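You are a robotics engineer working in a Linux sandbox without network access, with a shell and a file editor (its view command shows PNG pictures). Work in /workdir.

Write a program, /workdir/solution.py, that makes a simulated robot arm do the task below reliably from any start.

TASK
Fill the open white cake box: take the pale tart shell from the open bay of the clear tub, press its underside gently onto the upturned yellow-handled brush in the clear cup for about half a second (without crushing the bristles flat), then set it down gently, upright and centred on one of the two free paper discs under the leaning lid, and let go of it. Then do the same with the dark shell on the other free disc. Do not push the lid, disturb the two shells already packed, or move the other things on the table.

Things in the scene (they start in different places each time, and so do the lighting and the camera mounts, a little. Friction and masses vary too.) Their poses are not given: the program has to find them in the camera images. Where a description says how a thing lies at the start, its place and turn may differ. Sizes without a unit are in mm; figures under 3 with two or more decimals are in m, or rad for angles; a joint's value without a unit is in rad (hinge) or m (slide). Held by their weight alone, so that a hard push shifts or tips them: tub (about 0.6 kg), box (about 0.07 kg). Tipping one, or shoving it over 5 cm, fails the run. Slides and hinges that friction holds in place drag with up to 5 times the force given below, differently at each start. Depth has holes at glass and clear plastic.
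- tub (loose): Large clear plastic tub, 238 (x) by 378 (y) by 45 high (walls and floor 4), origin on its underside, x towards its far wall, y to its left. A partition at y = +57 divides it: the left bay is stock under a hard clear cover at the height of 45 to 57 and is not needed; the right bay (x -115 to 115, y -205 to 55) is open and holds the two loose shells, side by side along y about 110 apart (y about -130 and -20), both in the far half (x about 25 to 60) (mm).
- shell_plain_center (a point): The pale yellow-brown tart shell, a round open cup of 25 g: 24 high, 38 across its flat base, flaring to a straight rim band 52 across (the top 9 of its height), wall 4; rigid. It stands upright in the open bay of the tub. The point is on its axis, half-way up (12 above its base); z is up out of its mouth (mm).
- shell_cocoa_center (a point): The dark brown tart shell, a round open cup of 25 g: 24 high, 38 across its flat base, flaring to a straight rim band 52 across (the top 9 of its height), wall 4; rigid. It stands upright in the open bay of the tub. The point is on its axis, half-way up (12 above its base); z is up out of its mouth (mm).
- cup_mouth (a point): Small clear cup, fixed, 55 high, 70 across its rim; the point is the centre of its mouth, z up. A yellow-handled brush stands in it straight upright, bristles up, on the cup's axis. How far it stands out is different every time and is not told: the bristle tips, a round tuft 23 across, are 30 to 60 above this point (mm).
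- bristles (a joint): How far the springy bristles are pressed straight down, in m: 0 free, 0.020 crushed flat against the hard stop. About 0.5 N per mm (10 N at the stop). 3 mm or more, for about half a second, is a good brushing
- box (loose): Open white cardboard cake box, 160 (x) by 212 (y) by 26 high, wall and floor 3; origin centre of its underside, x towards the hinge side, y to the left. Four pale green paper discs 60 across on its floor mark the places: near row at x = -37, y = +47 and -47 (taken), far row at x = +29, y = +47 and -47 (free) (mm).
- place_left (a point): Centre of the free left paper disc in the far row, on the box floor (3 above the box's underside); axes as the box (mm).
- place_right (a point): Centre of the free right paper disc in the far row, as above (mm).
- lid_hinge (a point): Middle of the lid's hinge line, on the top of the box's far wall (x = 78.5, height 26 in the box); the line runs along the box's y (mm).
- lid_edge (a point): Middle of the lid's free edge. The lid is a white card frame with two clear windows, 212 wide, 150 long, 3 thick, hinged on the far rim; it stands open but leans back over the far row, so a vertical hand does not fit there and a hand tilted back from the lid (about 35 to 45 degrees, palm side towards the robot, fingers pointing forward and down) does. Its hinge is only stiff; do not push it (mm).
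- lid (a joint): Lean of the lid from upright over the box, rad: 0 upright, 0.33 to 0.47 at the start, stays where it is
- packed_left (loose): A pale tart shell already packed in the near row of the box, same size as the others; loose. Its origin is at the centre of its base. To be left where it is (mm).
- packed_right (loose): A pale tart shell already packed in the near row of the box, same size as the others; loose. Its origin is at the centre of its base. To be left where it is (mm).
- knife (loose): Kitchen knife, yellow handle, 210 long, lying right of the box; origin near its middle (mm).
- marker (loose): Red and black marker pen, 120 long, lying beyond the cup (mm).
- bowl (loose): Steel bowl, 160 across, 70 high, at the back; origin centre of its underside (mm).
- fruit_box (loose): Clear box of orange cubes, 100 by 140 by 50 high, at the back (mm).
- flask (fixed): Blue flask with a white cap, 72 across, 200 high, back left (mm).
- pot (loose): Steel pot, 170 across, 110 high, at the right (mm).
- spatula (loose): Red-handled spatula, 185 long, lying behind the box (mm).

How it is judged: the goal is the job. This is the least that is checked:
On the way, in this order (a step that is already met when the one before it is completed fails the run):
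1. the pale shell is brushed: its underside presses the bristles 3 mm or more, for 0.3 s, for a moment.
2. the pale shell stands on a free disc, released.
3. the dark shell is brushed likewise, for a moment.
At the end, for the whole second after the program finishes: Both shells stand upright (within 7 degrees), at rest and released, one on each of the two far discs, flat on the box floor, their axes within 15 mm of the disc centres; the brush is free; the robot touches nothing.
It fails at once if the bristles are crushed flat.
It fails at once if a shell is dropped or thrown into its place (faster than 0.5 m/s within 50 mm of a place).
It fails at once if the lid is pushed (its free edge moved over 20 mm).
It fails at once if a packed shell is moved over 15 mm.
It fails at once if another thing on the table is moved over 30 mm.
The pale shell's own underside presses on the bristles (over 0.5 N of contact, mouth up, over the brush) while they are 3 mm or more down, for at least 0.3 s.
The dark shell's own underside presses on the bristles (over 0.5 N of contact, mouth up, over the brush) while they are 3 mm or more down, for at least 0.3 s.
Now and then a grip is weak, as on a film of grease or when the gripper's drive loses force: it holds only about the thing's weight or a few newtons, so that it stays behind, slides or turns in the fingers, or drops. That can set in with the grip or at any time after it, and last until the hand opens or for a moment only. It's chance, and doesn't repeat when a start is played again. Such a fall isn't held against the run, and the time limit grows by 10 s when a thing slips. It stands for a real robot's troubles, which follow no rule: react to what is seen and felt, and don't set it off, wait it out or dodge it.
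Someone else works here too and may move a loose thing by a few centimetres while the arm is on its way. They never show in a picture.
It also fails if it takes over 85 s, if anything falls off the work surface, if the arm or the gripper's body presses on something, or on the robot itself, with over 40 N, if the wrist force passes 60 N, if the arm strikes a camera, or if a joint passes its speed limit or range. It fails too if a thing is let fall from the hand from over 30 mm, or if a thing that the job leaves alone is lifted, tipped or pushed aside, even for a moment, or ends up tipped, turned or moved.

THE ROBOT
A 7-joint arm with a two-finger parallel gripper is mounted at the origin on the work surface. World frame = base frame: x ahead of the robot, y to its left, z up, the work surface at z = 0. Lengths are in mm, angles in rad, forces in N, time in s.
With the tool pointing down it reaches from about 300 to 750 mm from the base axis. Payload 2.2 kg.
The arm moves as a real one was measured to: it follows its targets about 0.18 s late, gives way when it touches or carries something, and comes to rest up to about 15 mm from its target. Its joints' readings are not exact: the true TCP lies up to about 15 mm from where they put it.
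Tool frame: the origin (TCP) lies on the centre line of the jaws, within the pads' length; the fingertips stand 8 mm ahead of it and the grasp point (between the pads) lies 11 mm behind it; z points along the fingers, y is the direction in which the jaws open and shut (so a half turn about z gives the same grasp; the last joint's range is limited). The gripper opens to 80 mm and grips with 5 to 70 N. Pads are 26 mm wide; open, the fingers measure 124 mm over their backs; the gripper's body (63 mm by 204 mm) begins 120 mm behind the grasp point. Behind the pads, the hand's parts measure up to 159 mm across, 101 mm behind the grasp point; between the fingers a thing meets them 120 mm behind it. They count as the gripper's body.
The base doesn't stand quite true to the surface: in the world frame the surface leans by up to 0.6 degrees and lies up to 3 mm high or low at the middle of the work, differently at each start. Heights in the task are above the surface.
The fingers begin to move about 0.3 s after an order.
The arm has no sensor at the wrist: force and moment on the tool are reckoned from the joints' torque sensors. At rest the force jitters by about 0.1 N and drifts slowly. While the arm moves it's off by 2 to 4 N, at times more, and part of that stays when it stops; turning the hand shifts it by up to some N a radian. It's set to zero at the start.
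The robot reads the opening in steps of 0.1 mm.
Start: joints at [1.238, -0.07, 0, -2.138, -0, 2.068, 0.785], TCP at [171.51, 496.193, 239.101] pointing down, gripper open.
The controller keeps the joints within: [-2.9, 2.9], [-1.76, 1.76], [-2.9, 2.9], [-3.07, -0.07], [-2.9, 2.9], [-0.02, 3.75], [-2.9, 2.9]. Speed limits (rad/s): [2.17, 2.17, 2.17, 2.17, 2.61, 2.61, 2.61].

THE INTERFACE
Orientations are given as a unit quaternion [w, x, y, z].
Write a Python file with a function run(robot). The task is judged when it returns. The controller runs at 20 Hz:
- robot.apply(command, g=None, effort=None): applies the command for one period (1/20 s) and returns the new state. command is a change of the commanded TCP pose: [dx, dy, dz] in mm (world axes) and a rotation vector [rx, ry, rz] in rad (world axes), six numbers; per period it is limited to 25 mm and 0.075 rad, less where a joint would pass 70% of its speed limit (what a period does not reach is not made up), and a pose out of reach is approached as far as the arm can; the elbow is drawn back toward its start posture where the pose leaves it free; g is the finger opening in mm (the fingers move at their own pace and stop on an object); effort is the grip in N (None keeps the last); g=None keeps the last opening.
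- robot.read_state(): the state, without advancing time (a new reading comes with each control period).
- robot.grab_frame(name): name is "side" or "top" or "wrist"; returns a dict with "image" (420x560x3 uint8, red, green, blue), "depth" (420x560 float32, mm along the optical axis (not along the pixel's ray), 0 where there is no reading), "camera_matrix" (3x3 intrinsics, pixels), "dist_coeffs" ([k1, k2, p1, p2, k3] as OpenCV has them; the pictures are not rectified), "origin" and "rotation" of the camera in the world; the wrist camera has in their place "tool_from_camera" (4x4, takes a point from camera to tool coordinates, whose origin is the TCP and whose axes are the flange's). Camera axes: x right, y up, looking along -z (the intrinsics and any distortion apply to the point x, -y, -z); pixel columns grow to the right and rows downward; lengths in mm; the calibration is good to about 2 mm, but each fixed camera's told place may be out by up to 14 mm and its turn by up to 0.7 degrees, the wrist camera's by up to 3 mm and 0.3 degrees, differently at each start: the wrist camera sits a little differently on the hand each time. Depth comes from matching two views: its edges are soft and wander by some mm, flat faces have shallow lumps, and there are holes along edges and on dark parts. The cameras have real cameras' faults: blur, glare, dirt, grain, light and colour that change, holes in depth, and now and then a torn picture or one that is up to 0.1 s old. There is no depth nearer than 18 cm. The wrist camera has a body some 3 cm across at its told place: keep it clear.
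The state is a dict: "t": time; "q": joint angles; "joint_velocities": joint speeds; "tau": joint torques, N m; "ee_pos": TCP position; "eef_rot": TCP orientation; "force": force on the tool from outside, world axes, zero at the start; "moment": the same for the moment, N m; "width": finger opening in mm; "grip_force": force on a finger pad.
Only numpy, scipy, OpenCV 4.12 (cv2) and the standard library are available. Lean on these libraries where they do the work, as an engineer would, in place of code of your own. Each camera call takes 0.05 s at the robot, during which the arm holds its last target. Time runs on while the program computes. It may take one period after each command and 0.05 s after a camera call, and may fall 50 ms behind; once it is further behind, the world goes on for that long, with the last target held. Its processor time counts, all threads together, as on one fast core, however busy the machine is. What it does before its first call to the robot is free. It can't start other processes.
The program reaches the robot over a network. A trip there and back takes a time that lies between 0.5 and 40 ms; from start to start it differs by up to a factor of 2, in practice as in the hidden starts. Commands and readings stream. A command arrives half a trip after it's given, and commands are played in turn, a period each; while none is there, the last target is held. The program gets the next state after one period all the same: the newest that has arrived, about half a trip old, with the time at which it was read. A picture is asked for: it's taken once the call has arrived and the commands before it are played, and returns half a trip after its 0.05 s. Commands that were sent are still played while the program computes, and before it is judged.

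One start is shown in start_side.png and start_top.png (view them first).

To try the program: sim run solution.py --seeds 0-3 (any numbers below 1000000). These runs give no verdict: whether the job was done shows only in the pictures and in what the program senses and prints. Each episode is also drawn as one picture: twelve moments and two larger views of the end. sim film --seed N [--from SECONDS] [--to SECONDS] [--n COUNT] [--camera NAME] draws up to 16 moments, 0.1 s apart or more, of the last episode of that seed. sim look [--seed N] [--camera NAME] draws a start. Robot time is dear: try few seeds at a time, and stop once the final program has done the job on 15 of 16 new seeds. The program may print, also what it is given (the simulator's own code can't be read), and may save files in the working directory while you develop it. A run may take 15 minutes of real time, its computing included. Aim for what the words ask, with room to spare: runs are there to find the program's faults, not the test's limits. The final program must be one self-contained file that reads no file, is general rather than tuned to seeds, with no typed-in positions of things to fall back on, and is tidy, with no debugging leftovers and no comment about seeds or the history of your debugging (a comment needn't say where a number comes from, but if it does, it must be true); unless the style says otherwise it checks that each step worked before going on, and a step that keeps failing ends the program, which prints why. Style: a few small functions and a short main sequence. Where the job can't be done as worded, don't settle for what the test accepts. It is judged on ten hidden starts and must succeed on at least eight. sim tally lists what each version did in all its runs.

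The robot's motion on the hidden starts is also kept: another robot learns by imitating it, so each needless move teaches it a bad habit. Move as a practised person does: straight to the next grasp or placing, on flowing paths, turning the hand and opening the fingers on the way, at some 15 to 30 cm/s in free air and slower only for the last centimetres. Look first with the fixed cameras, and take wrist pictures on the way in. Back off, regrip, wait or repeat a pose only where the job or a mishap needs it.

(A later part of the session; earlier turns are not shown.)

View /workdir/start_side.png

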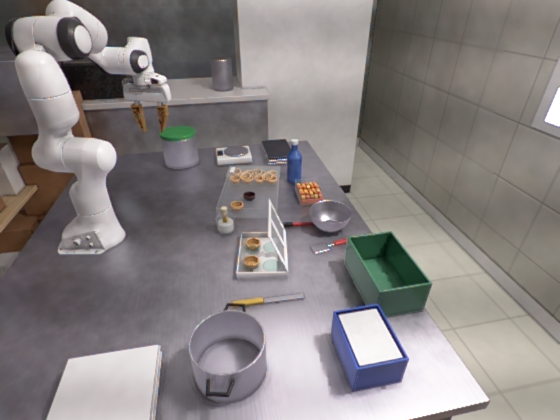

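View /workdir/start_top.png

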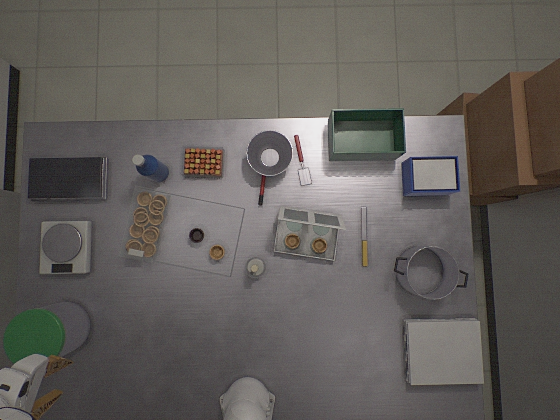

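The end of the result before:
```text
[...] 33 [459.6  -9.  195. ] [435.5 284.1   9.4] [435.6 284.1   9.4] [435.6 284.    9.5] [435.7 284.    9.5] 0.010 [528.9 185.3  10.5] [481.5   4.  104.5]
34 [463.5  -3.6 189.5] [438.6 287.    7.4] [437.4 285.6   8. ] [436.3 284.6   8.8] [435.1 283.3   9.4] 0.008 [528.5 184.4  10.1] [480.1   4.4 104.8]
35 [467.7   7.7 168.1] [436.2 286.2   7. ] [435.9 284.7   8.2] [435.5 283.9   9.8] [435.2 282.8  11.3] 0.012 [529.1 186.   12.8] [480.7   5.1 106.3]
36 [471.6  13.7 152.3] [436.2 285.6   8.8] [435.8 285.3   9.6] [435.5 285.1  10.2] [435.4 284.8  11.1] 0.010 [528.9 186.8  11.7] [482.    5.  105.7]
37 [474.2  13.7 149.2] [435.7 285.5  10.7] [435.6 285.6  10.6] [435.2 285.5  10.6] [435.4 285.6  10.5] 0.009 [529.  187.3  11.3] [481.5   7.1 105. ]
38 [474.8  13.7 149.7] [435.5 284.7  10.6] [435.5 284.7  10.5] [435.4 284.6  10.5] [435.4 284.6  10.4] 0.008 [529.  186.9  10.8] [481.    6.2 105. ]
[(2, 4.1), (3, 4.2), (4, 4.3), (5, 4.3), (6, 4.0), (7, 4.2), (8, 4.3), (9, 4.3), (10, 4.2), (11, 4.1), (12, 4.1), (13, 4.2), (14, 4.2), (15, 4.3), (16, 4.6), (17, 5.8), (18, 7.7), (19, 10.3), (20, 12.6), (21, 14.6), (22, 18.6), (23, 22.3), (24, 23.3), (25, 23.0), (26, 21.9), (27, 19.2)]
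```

```bash
cd /workdir; python3 - <<'E'
s=open('solution.py').read()
s=s.replace("def survey(view):","def survey(view, tcp):")
s=s.replace("""    box, box_score = find_box_from_above(view, xy, pale * (outside_of(in_tub, (0, -20), (130, 200)) > 0))
""","""    elsewhere = (outside_of(in_tub, (0, -20), (130, 200)) > 0) & (distance_to(xy, [tcp]) > 280)
    box, box_score = find_box_from_above(view, xy, np.where(elsewhere, pale, -1))
""")
s=s.replace("""    scene = survey(View(robot.grab_frame("top")))
""","""    scene = survey(View(robot.grab_frame("top")), robot.read_state()["ee_pos"])
""")
s=s.replace("[(-1, 4), (16, 4), (22, 15), (22.5, 24), (28, 24)]","[(-1, 4), (16, 4), (21, 14.5), (23, 23.5), (28, 23)]")
s=s.replace("1 - 0.05 / max(self.time - before[\"t\"], 0.05)","1 - 0.055 / max(self.time - before[\"t\"], 0.05)")
open('solution.py','w').write(s)
E
cat > dev/rec_tail.py <<'E'


import pickle as _pk, os as _os, time as _tm
_run=run; _L=dict(steps=[],frames=[],ev=[]); _A={}
def _fmt(x):
    if x is None: return 'None'
    if isinstance(x,tuple): return ' '.join(_fmt(a) for a in x)
    if isinstance(x,np.ndarray) and x.size<7: return np.array2string(x,precision=2,suppress_small=True)
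    return str(x)[:60]
def _ev(m):
    a=_A.get('a'); _L['ev'].append('%.2f %s %s'%(a.time if a else 0, np.round(a.tcp).astype(int) if a else '',m))
def _wrap(n,enter=False):
    if n not in globals(): return
    f=globals()[n]
    def g(*a,**k):
        if enter: _ev('>> '+n+' F'+_fmt(_A['a'].force))
        t=_tm.process_time()
        try: r=f(*a,**k)
        except Mishap as e: _ev('!! '+str(e)); raise
        if not enter: _ev('   %s[%d] %s (%.0fms)'%(n,len(_L['frames'])-1,_fmt(r),1000*(_tm.process_time()-t)))
        return r
    globals()[n]=g
for n in ('find_shell','find_held','find_brush','find_box','best_heading','detour'): _wrap(n)
for n in ('pick','brush_shell','place','set_down','back_out','put_back','search','recover'): _wrap(n,True)
_st=Arm.step; _wv=Arm.wrist_view
def _step(self,*a,**k):
    _A['a']=self
    try: return _st(self,*a,**k)
    finally: _L['steps'].append(dict(s=self.state,ref=self.path[-1],trim=self.trim.copy(),err=self.tracking_error()[0],pace=self.pace,n=len(_L['ev']),held=self.held is not None))
def _view(self):
    v=_wv(self); _L['frames'].append(v); return v
Arm.step=_step; Arm.wrist_view=_view
_ai=Arm.__init__
def _init(self,r): _ai(self,r); _A['a']=self
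Arm.__init__=_init
def run(robot):
    tops=[]
    class R:
        apply=staticmethod(robot.apply); read_state=staticmethod(robot.read_state)
        @staticmethod
        def grab_frame(n):
            f=robot.grab_frame(n)
            if n!='wrist': tops.append(f)
            return f
    try: _run(R)
    finally:
        k='%d'%(tops[0]['origin'][0]*100); d='/workdir/data/r'+k; _os.makedirs(d,exist_ok=True)
        for f in _os.listdir(d): _os.remove(d+'/'+f)
        for i,v in enumerate(_L['frames']): _pk.dump(v.__dict__,open(d+'/f%d.pkl'%i,'wb'))
        _pk.dump((tops,_L['steps'],_L['ev']),open(d+'/log.pkl','wb')); open(d+'/ev.txt','w').write('\n'.join(_L['ev'])+'\n')
        Q=np.array([x['s']['q'] for x in _L['steps']]); lo=np.array([-2.9,-1.76,-2.9,-3.07,-2.9,-.02,-2.9]);hi=np.array([2.9,1.76,2.9,-.07,2.9,3.75,2.9])
        m=np.minimum(Q-lo,hi-Q).min(0)
        print('REC',k,'frames',len(_L['frames']),'margin %.2f j%d'%(m.min(),m.argmin()+1),'maxerr %.0f'%max(np.linalg.norm(x['err'][:3]) for x in _L['steps']),[e for e in _L['ev'] if '!!' in e])
E
cat > dev/go.sh <<'E'
cd /workdir; cat solution.py dev/rec_tail.py > dev/rec.py; sim run dev/rec.py --seeds $1
E
sh dev/go.sh 0; cat data/r*/ev.txt
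```

```text
seed 0: ran (32.18 s, 0.36 s of it while the program computed)
  peaks (forces smoothed over 0.04 s; joint_speed as a share of its limit): {'wrist_N': 4.77, 'joint_speed': 0.65}
  printed:
    REC 52588 frames 22 margin 0.15 j4 maxerr 31 []
seed 0 drawn, picture: /workdir/pics/film_14_0.png
1 run
0.42 [172 497 240] >> pick F[-0.07 -0.21 -0.05]
0.42 [172 497 240]    best_heading[-1] 1.4627813912997139 (7ms)
0.42 [172 497 240]    detour[-1] [] (0ms)
1.72 [342 329 166]    find_shell[0] None (7ms)
2.15 [391 266 142]    find_shell[1] None (8ms)
2.59 [416 252 115]    find_shell[2] [434.62 287.15  10.89] (11ms)
3.02 [431 269  83]    find_shell[3] [433.03 287.5   11.21] (10ms)
3.47 [433 272  55]    find_shell[4] [432.97 288.55  11.56] (11ms)
5.17 [439 293  31] >> brush_shell F[-3.14 -0.57  2.07]
5.17 [439 293  31]    best_heading[4] 0.723126494416652 (3ms)
5.17 [439 293  31]    detour[4] [array([430.39672379,  30.49896203, 174.77557323,   0.871057 (8ms)
6.30 [438  90 151]    find_held[5] [-9.82  0.65 12.2 ] [ 0.52  0.01 -0.85] (4ms)
6.30 [438  90 151]    find_brush[5] None (4ms)
6.79 [428  -3 177]    find_held[6] [-9.91  1.07 12.18] [ 0.52 -0.   -0.85] (4ms)
6.79 [428  -3 177]    find_brush[6] None (0ms)
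7.22 [425 -30 170]    find_held[7] [-9.52  0.89 12.25] [ 0.52  0.   -0.86] (4ms)
7.22 [425 -30 170]    find_brush[7] [481.12   3.58 103.82] (4ms)
7.67 [428 -31 156]    find_held[8] [-9.73  0.98 12.19] [ 0.52  0.   -0.85] (3ms)
7.67 [428 -31 156]    find_brush[8] [481.84   3.73 103.53] (4ms)
10.72 [484   5 112] >> place F[ 2.68 -2.2   8.94]
10.72 [484   5 112]    detour[8] [array([ 4.03585292e+02, -1.38705193e+02,  1.64709839e+02,   (15ms)
11.80 [ 408 -163  156]    find_held[9] [-9.63  1.08 12.28] [ 0.52 -0.   -0.86] (4ms)
11.80 [ 408 -163  156]    find_box[9] [ 470.   -264.      5.24    0.03] (52ms)
12.29 [ 405 -262  144]    find_held[10] [-9.57  1.11 12.34] [ 0.52 -0.   -0.86] (7ms)
12.29 [ 405 -262  144]    find_box[10] [ 470.   -266.      4.7     0.03] (48ms)
12.78 [ 437 -311  105]    find_held[11] [-9.7   0.99 12.2 ] [ 0.52  0.   -0.85] (4ms)
12.78 [ 437 -311  105]    find_box[11] [ 470.   -263.33    5.41    0.03] (52ms)
13.12 [ 469 -309   76] >> set_down F[ 4.83 -5.65  3.45]
14.97 [ 504 -311   25] >> back_out F[ 3.49 -5.55  3.26]
15.78 [ 489 -325   70] >> pick F[ 6.03 -4.4   2.08]
15.78 [ 489 -325   70]    best_heading[11] 1.3153767503395397 (3ms)
15.78 [ 489 -325   70]    detour[11] [array([377.52640343, -65.45042203, 182.46495584,   0.670778 (24ms)
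17.76 [431  59 163]    find_shell[12] [526.88 183.79   8.23] (6ms)
18.20 [493 137 129]    find_shell[13] [527.16 185.09  10.08] (8ms)
18.63 [515 158  80]    find_shell[14] [528.41 187.77  11.3 ] (8ms)
19.07 [524 173  58]    find_shell[15] [528.62 188.78  11.52] (12ms)
19.51 [527 182  47]    find_shell[16] [528.62 189.35  11.77] (7ms)
20.81 [532 193  32] >> brush_shell F[-1.07  0.4   3.3 ]
20.81 [532 193  32]    best_heading[16] 0.7057719309011637 (3ms)
20.81 [532 193  32]    detour[16] [array([460.85230611, 105.14571615, 169.40043958,   1.010574 (16ms)
21.50 [511 139 131]    find_held[17] [-13.02   0.73  13.92] [ 0.53  0.01 -0.85] (7ms)
25.30 [486   7 115] >> place F[ 3.08 -2.43  7.59]
25.30 [486   7 115]    detour[17] [array([ 4.04794318e+02, -9.22994637e+01,  1.66197052e+02,   (8ms)
26.08 [429 -86 148]    find_held[18] [-12.59   1.53  14.25] [ 0.51 -0.02 -0.86] (7ms)
26.08 [429 -86 148]    find_box[18] None (36ms)
26.57 [ 401 -181  143]    find_held[19] [-13.01   1.18  13.87] [ 0.53 -0.   -0.85] (2ms)
26.57 [ 401 -181  143]    find_box[19] [ 470.   -264.22    5.98   -0.  ] (36ms)
27.01 [ 432 -211  110]    find_held[20] [-12.9    1.29  13.99] [ 0.53 -0.01 -0.85] (4ms)
27.01 [ 432 -211  110]    find_box[20] [ 470.   -262.22    6.39   -0.  ] (36ms)
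27.45 [ 459 -217   88]    find_held[21] [-12.94   1.16  13.9 ] [ 0.53 -0.01 -0.85] (4ms)
27.45 [ 459 -217   88]    find_box[21] [ 470.   -262.89    5.88    0.03] (36ms)
27.65 [ 472 -216   82] >> set_down F[ 3.72 -4.64  3.24]
29.50 [ 504 -214   29] >> back_out F[ 4.54 -5.3   3.27]
```

View /workdir/pics/film_14_0.png

```bash
cd /workdir; cat > dev/show.py <<'E'
import sys;sys.path[:0]=['.']
from solution import *
import pickle
def load(k,i):
    v=View.__new__(View);v.__dict__=pickle.load(open(f'data/r{k}/f{i}.pkl','rb'));return v
def steps(k): return pickle.load(open(f'data/r{k}/log.pkl','rb'))[1]
def plot(k):
    S=steps(k);t=np.array([x['s']['t'] for x in S]);P=np.array([x['s']['ee_pos'] for x in S])
    sp=np.r_[0,np.linalg.norm(np.diff(P,axis=0),axis=1)/np.maximum(np.diff(t),.01)]
    rows=[('z',P[:,2:],0,200,50),('speed',sp[:,None],0,300,50),('err',np.array([x['err'][:3] for x in S]),-20,20,5),('F',np.array([x['s']['force'] for x in S]),-8,12,2),('width/grip',np.array([[x['s']['width'],x['s']['grip_force'],80*x['pace']] for x in S]),0,85,20),('q',np.array([x['s']['q'] for x in S]),-3.2,3.8,1)]
    W,H=2000,220;im=np.full((H*len(rows),W,3),255,np.uint8);X=lambda a:(a/t[-1]*(W-40)+35)
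    for r,(n,Y,a,b,g) in enumerate(rows):
        f=lambda y:r*H+H-5-(np.clip(y,a,b)-a)/(b-a)*(H-15)
        for y in np.arange(np.ceil(a/g)*g,b+1e-6,g): cv2.line(im,(30,int(f(y))),(W,int(f(y))),(220,)*3);cv2.putText(im,'%g'%y,(0,int(f(y))+4),0,.4,0)
        for s in range(int(t[-1])+1): cv2.line(im,(int(X(s)),r*H+10),(int(X(s)),r*H+H-5),(230,)*3);cv2.putText(im,str(s),(int(X(s)),r*H+10),0,.35,0)
        for c,col in zip(Y.T,[(0,0,255),(0,160,0),(255,0,0),(0,0,0),(200,0,200),(0,160,200),(160,160,0)]): cv2.polylines(im,[np.int32(np.c_[X(t),f(c)])],False,col,1,cv2.LINE_AA)
        cv2.putText(im,n,(40,r*H+30),0,.6,0)
    cv2.imwrite('b.png',im)
if __name__=='__main__':
    k=sys.argv[1];plot(k);o=[]
    for i in sys.argv[2:]:
        v=load(k,i);z=np.zeros((420,560));P=v.cloud(1);z[v.depth>0]=P[:,2]-v.table(P)
        c=cv2.applyColorMap(np.clip((z+10)*1.6,0,255).astype(np.uint8),cv2.COLORMAP_TURBO);c[v.depth==0]=0
        o.append(np.vstack([v.image[...,::-1],c]))
    if o: cv2.imwrite('a.png',np.hstack(o))
E
python3 dev/show.py 52588 7 11 16 21
```

View /workdir/a.png

View /workdir/b.png

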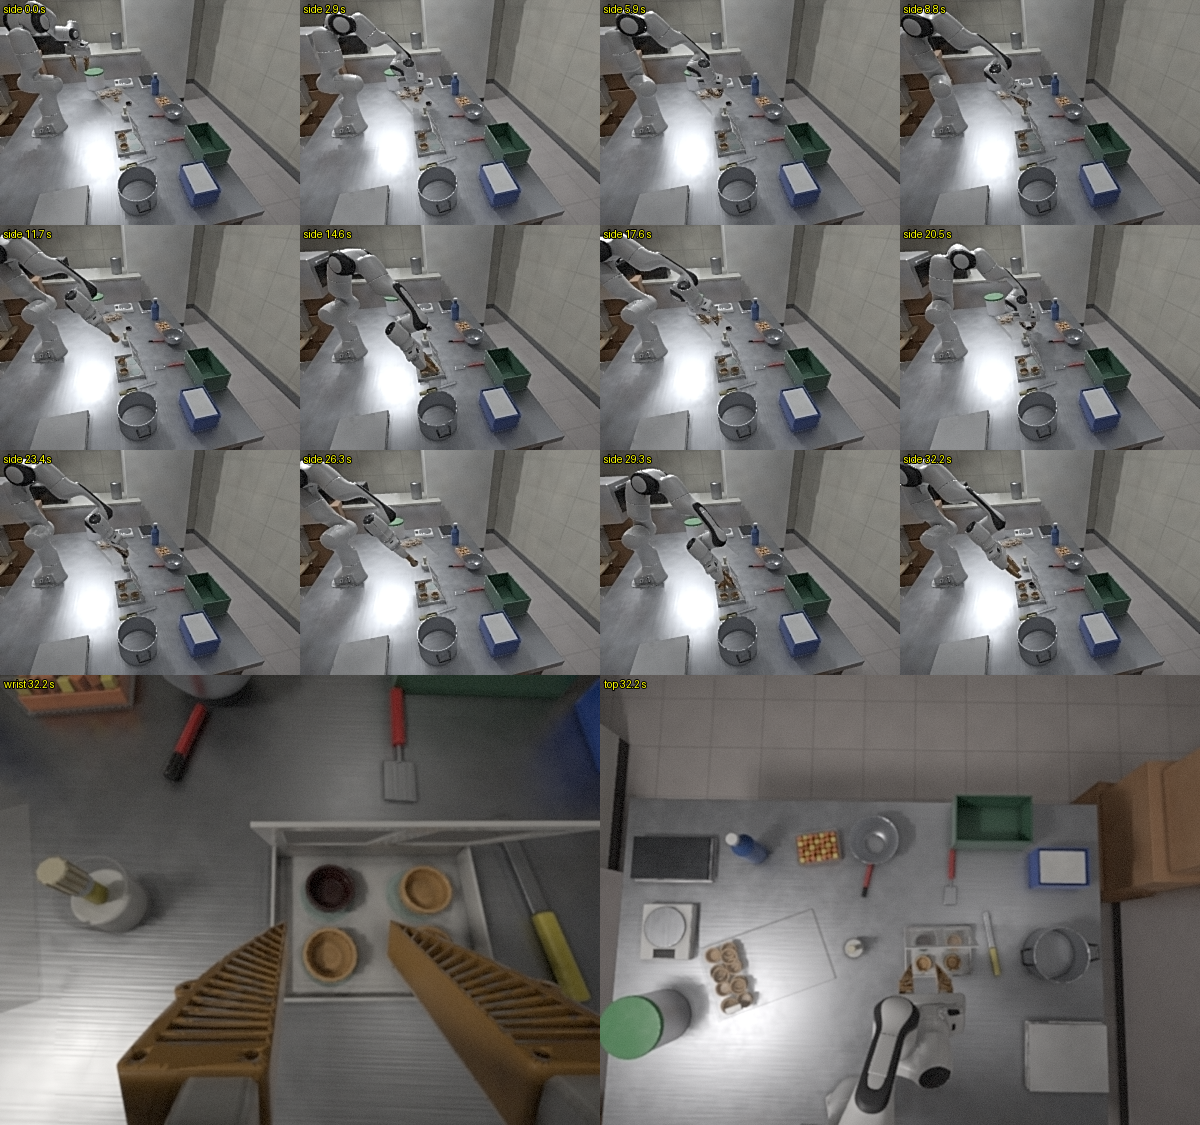

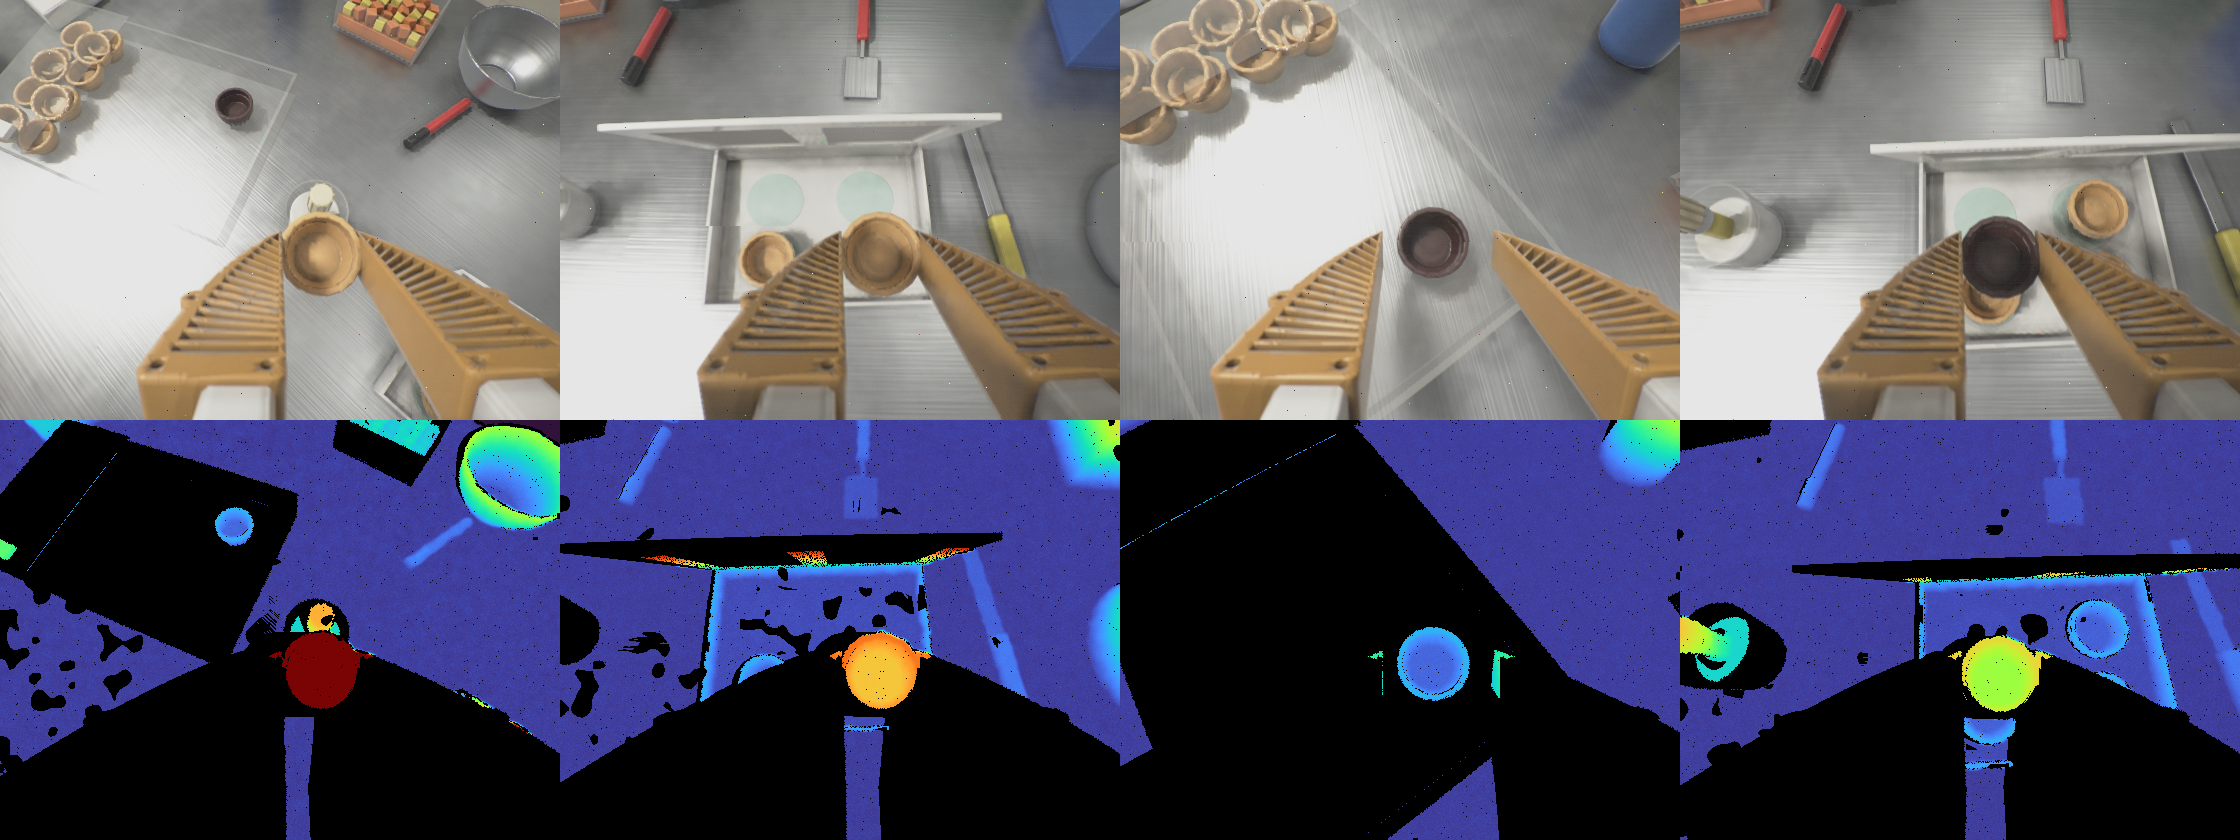

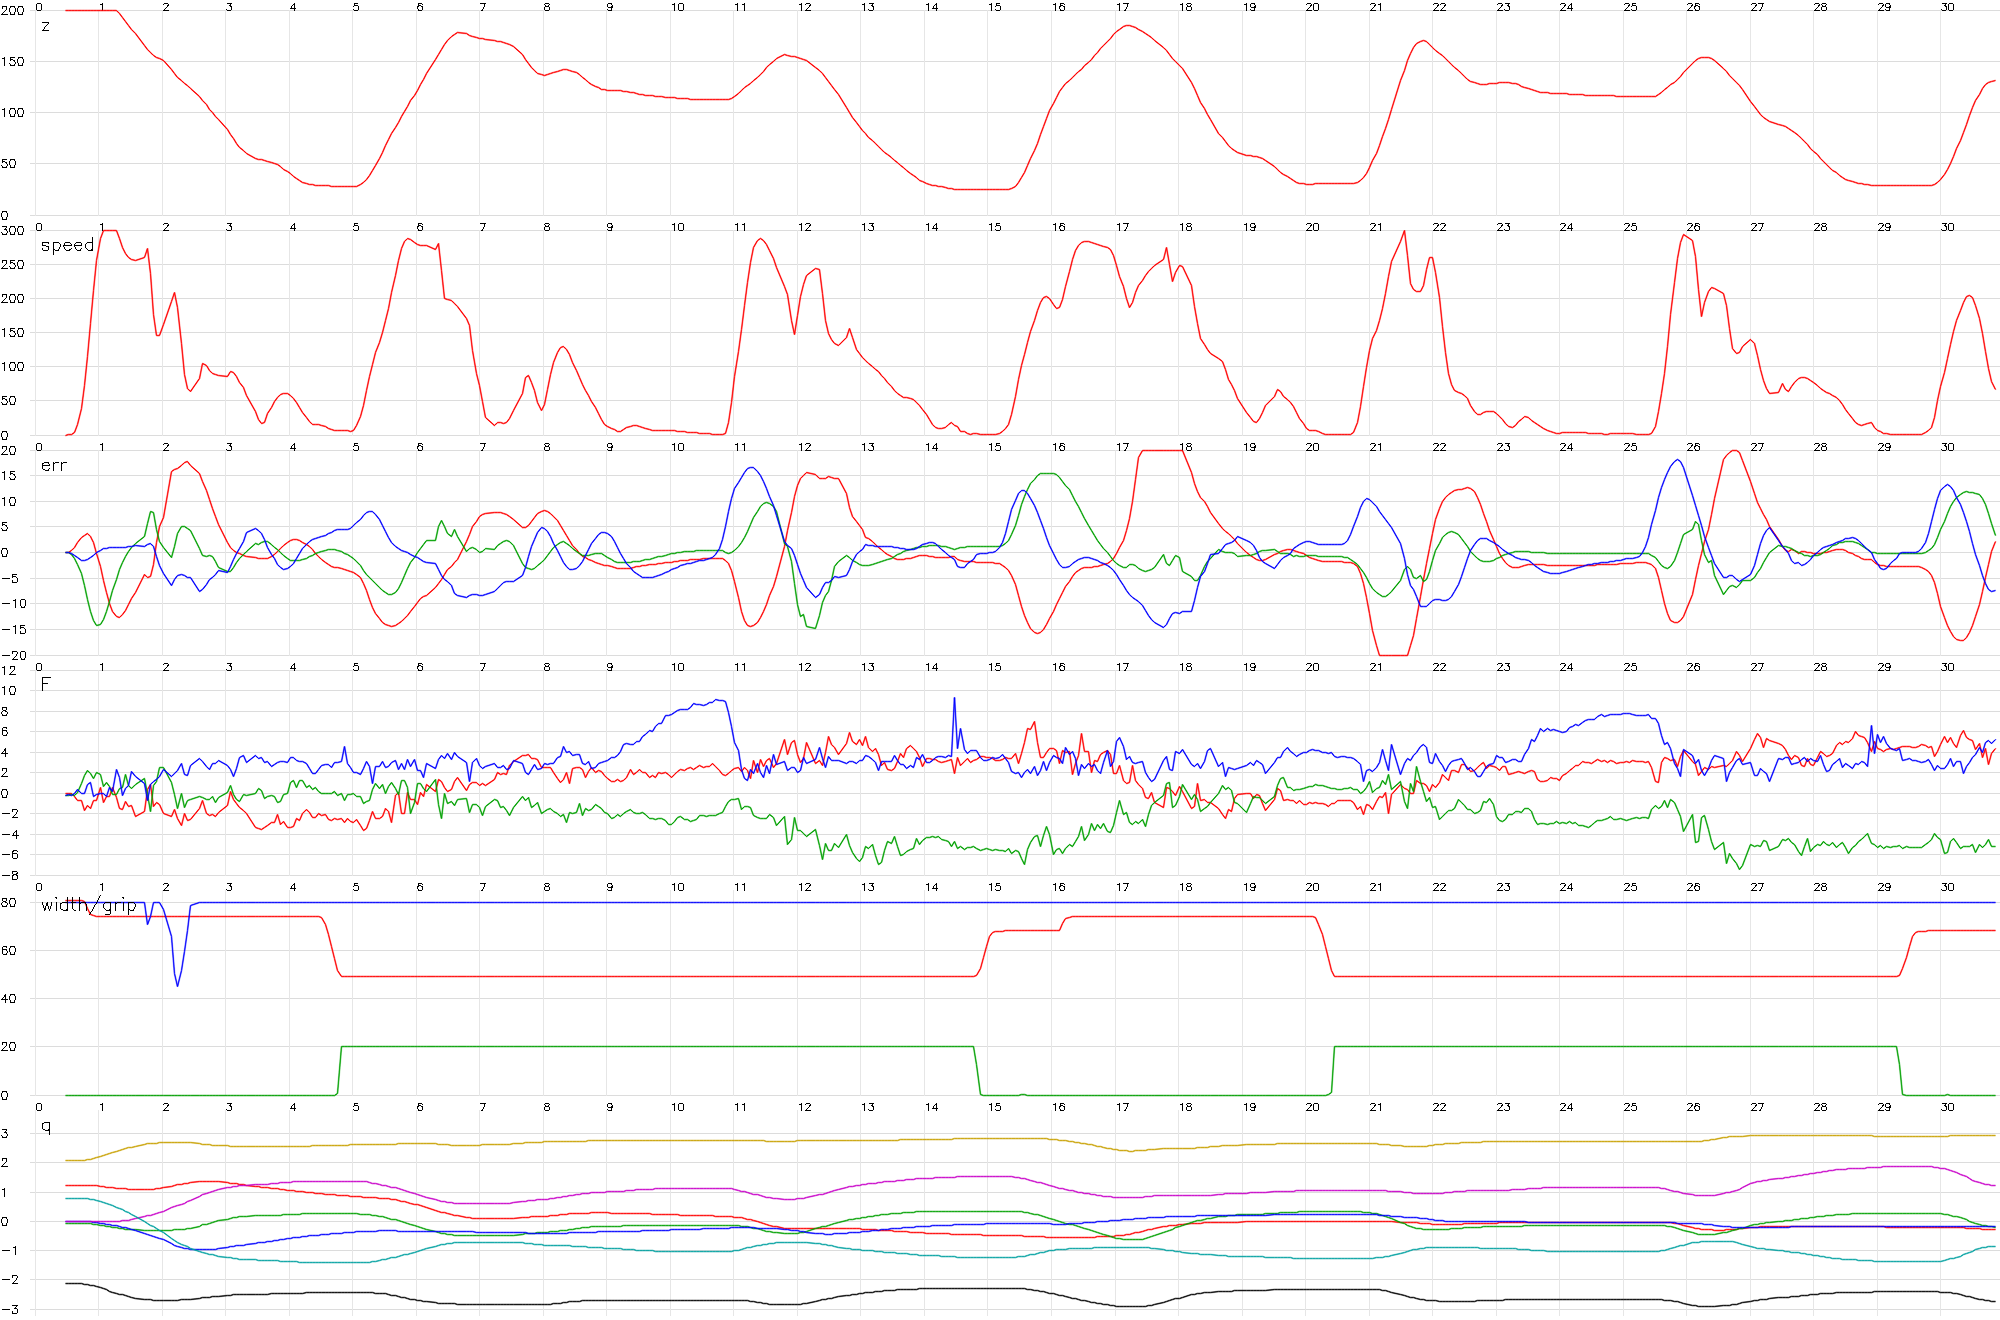

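```bash
cd /workdir; cat > dev/t9.py <<'E'
import sys;sys.path[:0]=['.','dev']
from show import *
import kin
np.set_printoptions(suppress=True,linewidth=200,precision=4)
S=steps(sys.argv[1]);t=np.array([x['s']['t'] for x in S]);Q=np.array([x['s']['q'] for x in S]);QD=np.array([x['s']['joint_velocities'] for x in S])
tr=np.array([x['ref'][0] for x in S]);ref=np.array([x['ref'][1:] for x in S]);trim=np.array([x['trim'] for x in S])
J=np.array([kin.fk(q)[2] for q in Q]);J[:,:3]*=1000;F=np.array([x['s']['force'] for x in S])
def errs(lags):
    it=lambda A:np.mean([[np.interp(t-l,tr,c) for c in A.T] for l in lags],0).T
    due=it(ref);T=it(trim)
    return np.c_[due[:,:3]-[x['s']['ee_pos'] for x in S],(hand_rotation(due)*Rotation.from_quat([x['s']['eef_rot'] for x in S],scalar_first=True).inv()).as_rotvec()]+T
W=np.array([1,1,1,300,300,300])
for sc in (.6,.7,.8,.9,1):
  E=errs(np.array(Arm.LAGS)*sc)
  for mode,par in (('v',.01),('v',.03),('v',.1),('p',.001),('p',.004),('p',.01)):
    if mode=='v': s=np.tanh(QD/par)
    else:
        s=[np.zeros(7)]
        for d in np.diff(Q,axis=0): s.append(np.clip(s[-1]+d/par,-1,1))
        s=np.array(s)
    A=(J*s[:,None,:]*W[:,None]).reshape(-1,7);y=(E*W).ravel();c=np.linalg.lstsq(A,y,rcond=None)[0]
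    A2=np.c_[A,(J*QD[:,None,:]*W[:,None]).reshape(-1,7),(J*W[:,None]).reshape(-1,7)];c2=np.linalg.lstsq(A2,y,rcond=None)[0]
    print(sc,mode,par,y.reshape(-1,6).std(0)[:3].round(1),(y-A@c).reshape(-1,6).std(0).round(1),c,(y-A2@c2).reshape(-1,6).std(0).round(1))
    if sc==.8 and par==.03: print(c2.reshape(3,7))
E
python3 dev/t9.py 52588
```

```text
0.6 v 0.01 [13.8 13.6 11.1] [9.  8.5 9.9 4.9 5.6 6.8] [0.0186 0.037  0.0148 0.0321 0.0411 0.0246 0.0519] [6.2 4.5 5.8 3.4 3.8 2.6]
0.6 v 0.03 [13.8 13.6 11.1] [8.5 7.9 9.6 4.9 5.6 6.3] [0.0212 0.0446 0.0169 0.0381 0.0469 0.0282 0.0572] [6.2 4.5 6.  3.5 3.8 2.6]
0.6 v 0.1 [13.8 13.6 11.1] [7.3 6.6 9.  4.7 5.2 5.3] [0.0294 0.0604 0.0214 0.0522 0.0578 0.037  0.0708] [6.2 4.6 6.1 3.5 3.7 2.8]
0.6 p 0.001 [13.8 13.6 11.1] [11.2 10.1 10.1  4.6  5.9  7.8] [0.0137 0.027  0.0087 0.0236 0.0243 0.02   0.0376] [6.9 4.6 6.3 3.5 3.9 2.5]
0.6 p 0.004 [13.8 13.6 11.1] [11.6 10.4  9.8  4.4  5.9  8. ] [0.0122 0.0285 0.0083 0.0246 0.026  0.0195 0.0395] [6.9 4.6 6.4 3.6 3.8 2.6]
0.6 p 0.01 [13.8 13.6 11.1] [12.1 10.8  9.7  4.3  5.9  8.3] [0.0104 0.0289 0.0065 0.025  0.0275 0.0189 0.0418] [6.9 4.7 6.5 3.7 3.8 2.6]
0.7 v 0.01 [12.7 11.5  9.8] [8.1 7.  9.  4.6 5.2 5.6] [0.0152 0.0335 0.0112 0.0298 0.0374 0.0221 0.0482] [5.9 4.1 5.6 3.3 3.7 2.5]
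0.7 v 0.03 [12.7 11.5  9.8] [7.7 6.5 8.8 4.6 5.2 5.2] [0.0174 0.0402 0.0127 0.0351 0.0424 0.0252 0.0529] [5.9 4.2 5.8 3.4 3.7 2.5]
0.7 v 0.1 [12.7 11.5  9.8] [6.7 5.6 8.2 4.4 4.8 4.4] [0.0241 0.0541 0.0158 0.0476 0.0514 0.0328 0.0645] [5.9 4.2 5.9 3.4 3.6 2.7]
0.7 p 0.001 [12.7 11.5  9.8] [10.1  8.3  9.2  4.3  5.5  6.3] [0.0111 0.0249 0.0063 0.0223 0.0225 0.0181 0.0356] [6.5 4.2 6.1 3.4 3.8 2.4]
0.7 p 0.004 [12.7 11.5  9.8] [10.4  8.5  8.9  4.1  5.6  6.5] [0.0096 0.0264 0.006  0.0233 0.0241 0.0177 0.0374] [6.6 4.3 6.1 3.5 3.8 2.4]
0.7 p 0.01 [12.7 11.5  9.8] [10.9  8.8  8.7  4.   5.6  6.8] [0.008  0.027  0.0046 0.0238 0.0255 0.0172 0.0395] [6.6 4.3 6.2 3.5 3.7 2.5]
0.8 v 0.01 [11.7  9.4  8.5] [7.3 5.6 8.1 4.3 4.8 4.4] [0.0119 0.03   0.0075 0.0275 0.0335 0.0196 0.0444] [5.7 3.9 5.4 3.3 3.6 2.4]
0.8 v 0.03 [11.7  9.4  8.5] [6.9 5.4 7.9 4.4 4.8 4.1] [0.0135 0.0358 0.0084 0.0321 0.0377 0.0221 0.0486] [5.7 4.  5.6 3.3 3.6 2.4]
[[ 0.0002  0.0085  0.0032  0.0137  0.0226  0.0064  0.0301]
 [ 0.0617  0.1263  0.0337  0.1206  0.0622  0.1113  0.0683]
 [-0.0228  0.0284  0.0015  0.0282  0.0293 -0.0201 -0.0509]]
0.8 v 0.1 [11.7  9.4  8.5] [6.1 4.9 7.5 4.3 4.5 3.6] [0.0187 0.0477 0.0101 0.0429 0.0449 0.0285 0.058 ] [5.7 4.  5.7 3.3 3.6 2.6]
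0.8 p 0.001 [11.7  9.4  8.5] [9.  6.6 8.3 4.  5.2 4.9] [0.0085 0.0228 0.0039 0.021  0.0205 0.0162 0.0334] [6.3 4.  5.9 3.3 3.7 2.3]
0.8 p 0.004 [11.7  9.4  8.5] [9.3 6.8 8.  3.9 5.3 5.1] [0.007  0.0242 0.0036 0.022  0.0221 0.0159 0.0352] [6.3 4.  5.9 3.4 3.7 2.4]
0.8 p 0.01 [11.7  9.4  8.5] [9.7 7.  7.8 3.8 5.3 5.3] [0.0056 0.0248 0.0025 0.0225 0.0233 0.0155 0.0371] [6.4 4.  6.  3.4 3.7 2.4]
0.9 v 0.01 [10.8  7.6  7.3] [6.6 4.5 7.2 4.1 4.5 3.5] [0.0086 0.0265 0.0038 0.0252 0.0295 0.017  0.0407] [5.6 3.8 5.3 3.2 3.5 2.4]
0.9 v 0.03 [10.8  7.6  7.3] [6.3 4.4 7.2 4.2 4.5 3.3] [0.0098 0.0313 0.0041 0.029  0.0329 0.0189 0.0442] [5.6 3.8 5.5 3.3 3.5 2.4]
0.9 v 0.1 [10.8  7.6  7.3] [5.7 4.3 6.8 4.1 4.2 3. ] [0.0135 0.0413 0.0044 0.0382 0.0383 0.0242 0.0516] [5.6 3.9 5.5 3.3 3.5 2.6]
0.9 p 0.001 [10.8  7.6  7.3] [8.1 5.1 7.5 3.8 4.9 3.7] [0.0058 0.0206 0.0014 0.0197 0.0184 0.0143 0.0312] [6.1 3.8 5.7 3.2 3.6 2.3]
0.9 p 0.004 [10.8  7.6  7.3] [8.3 5.3 7.2 3.6 5.  3.9] [0.0044 0.0219 0.0011 0.0206 0.0199 0.0141 0.033 ] [6.2 3.8 5.7 3.3 3.6 2.3]
0.9 p 0.01 [10.8  7.6  7.3] [8.7 5.5 7.  3.6 5.1 4. ] [0.0032 0.0226 0.0003 0.0211 0.021  0.0137 0.0346] [6.2 3.8 5.8 3.4 3.6 2.4]
1 v 0.01 [10.   6.4  6.2] [6.  3.9 6.5 4.  4.2 2.8] [0.0053 0.023  0.0002 0.0229 0.0254 0.0145 0.0369] [5.5 3.8 5.3 3.2 3.4 2.4]
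1 v 0.03 [10.   6.4  6.2] [5.8 3.9 6.5 4.  4.1 2.7] [ 0.006   0.0268 -0.0002  0.026   0.0281  0.0158  0.0398] [5.5 3.8 5.4 3.3 3.4 2.4]
1 v 0.1 [10.   6.4  6.2] [5.4 4.1 6.2 4.  3.9 2.6] [ 0.0082  0.0347 -0.0013  0.0334  0.0316  0.0198  0.0452] [5.5 3.9 5.4 3.2 3.4 2.6]
1 p 0.001 [10.   6.4  6.2] [7.2 4.1 6.8 3.6 4.6 2.6] [ 0.0032  0.0183 -0.0012  0.0184  0.0163  0.0124  0.0289] [6.  3.8 5.6 3.2 3.6 2.3]
1 p 0.004 [10.   6.4  6.2] [7.4 4.2 6.5 3.5 4.7 2.8] [ 0.0018  0.0196 -0.0014  0.0192  0.0177  0.0123  0.0307] [6.  3.8 5.6 3.2 3.6 2.3]
1 p 0.01 [10.   6.4  6.2] [7.7 4.3 6.4 3.4 4.8 2.9] [ 0.0008  0.0203 -0.0019  0.0198  0.0185  0.012   0.032 ] [6.1 3.8 5.7 3.3 3.6 2.3]
```

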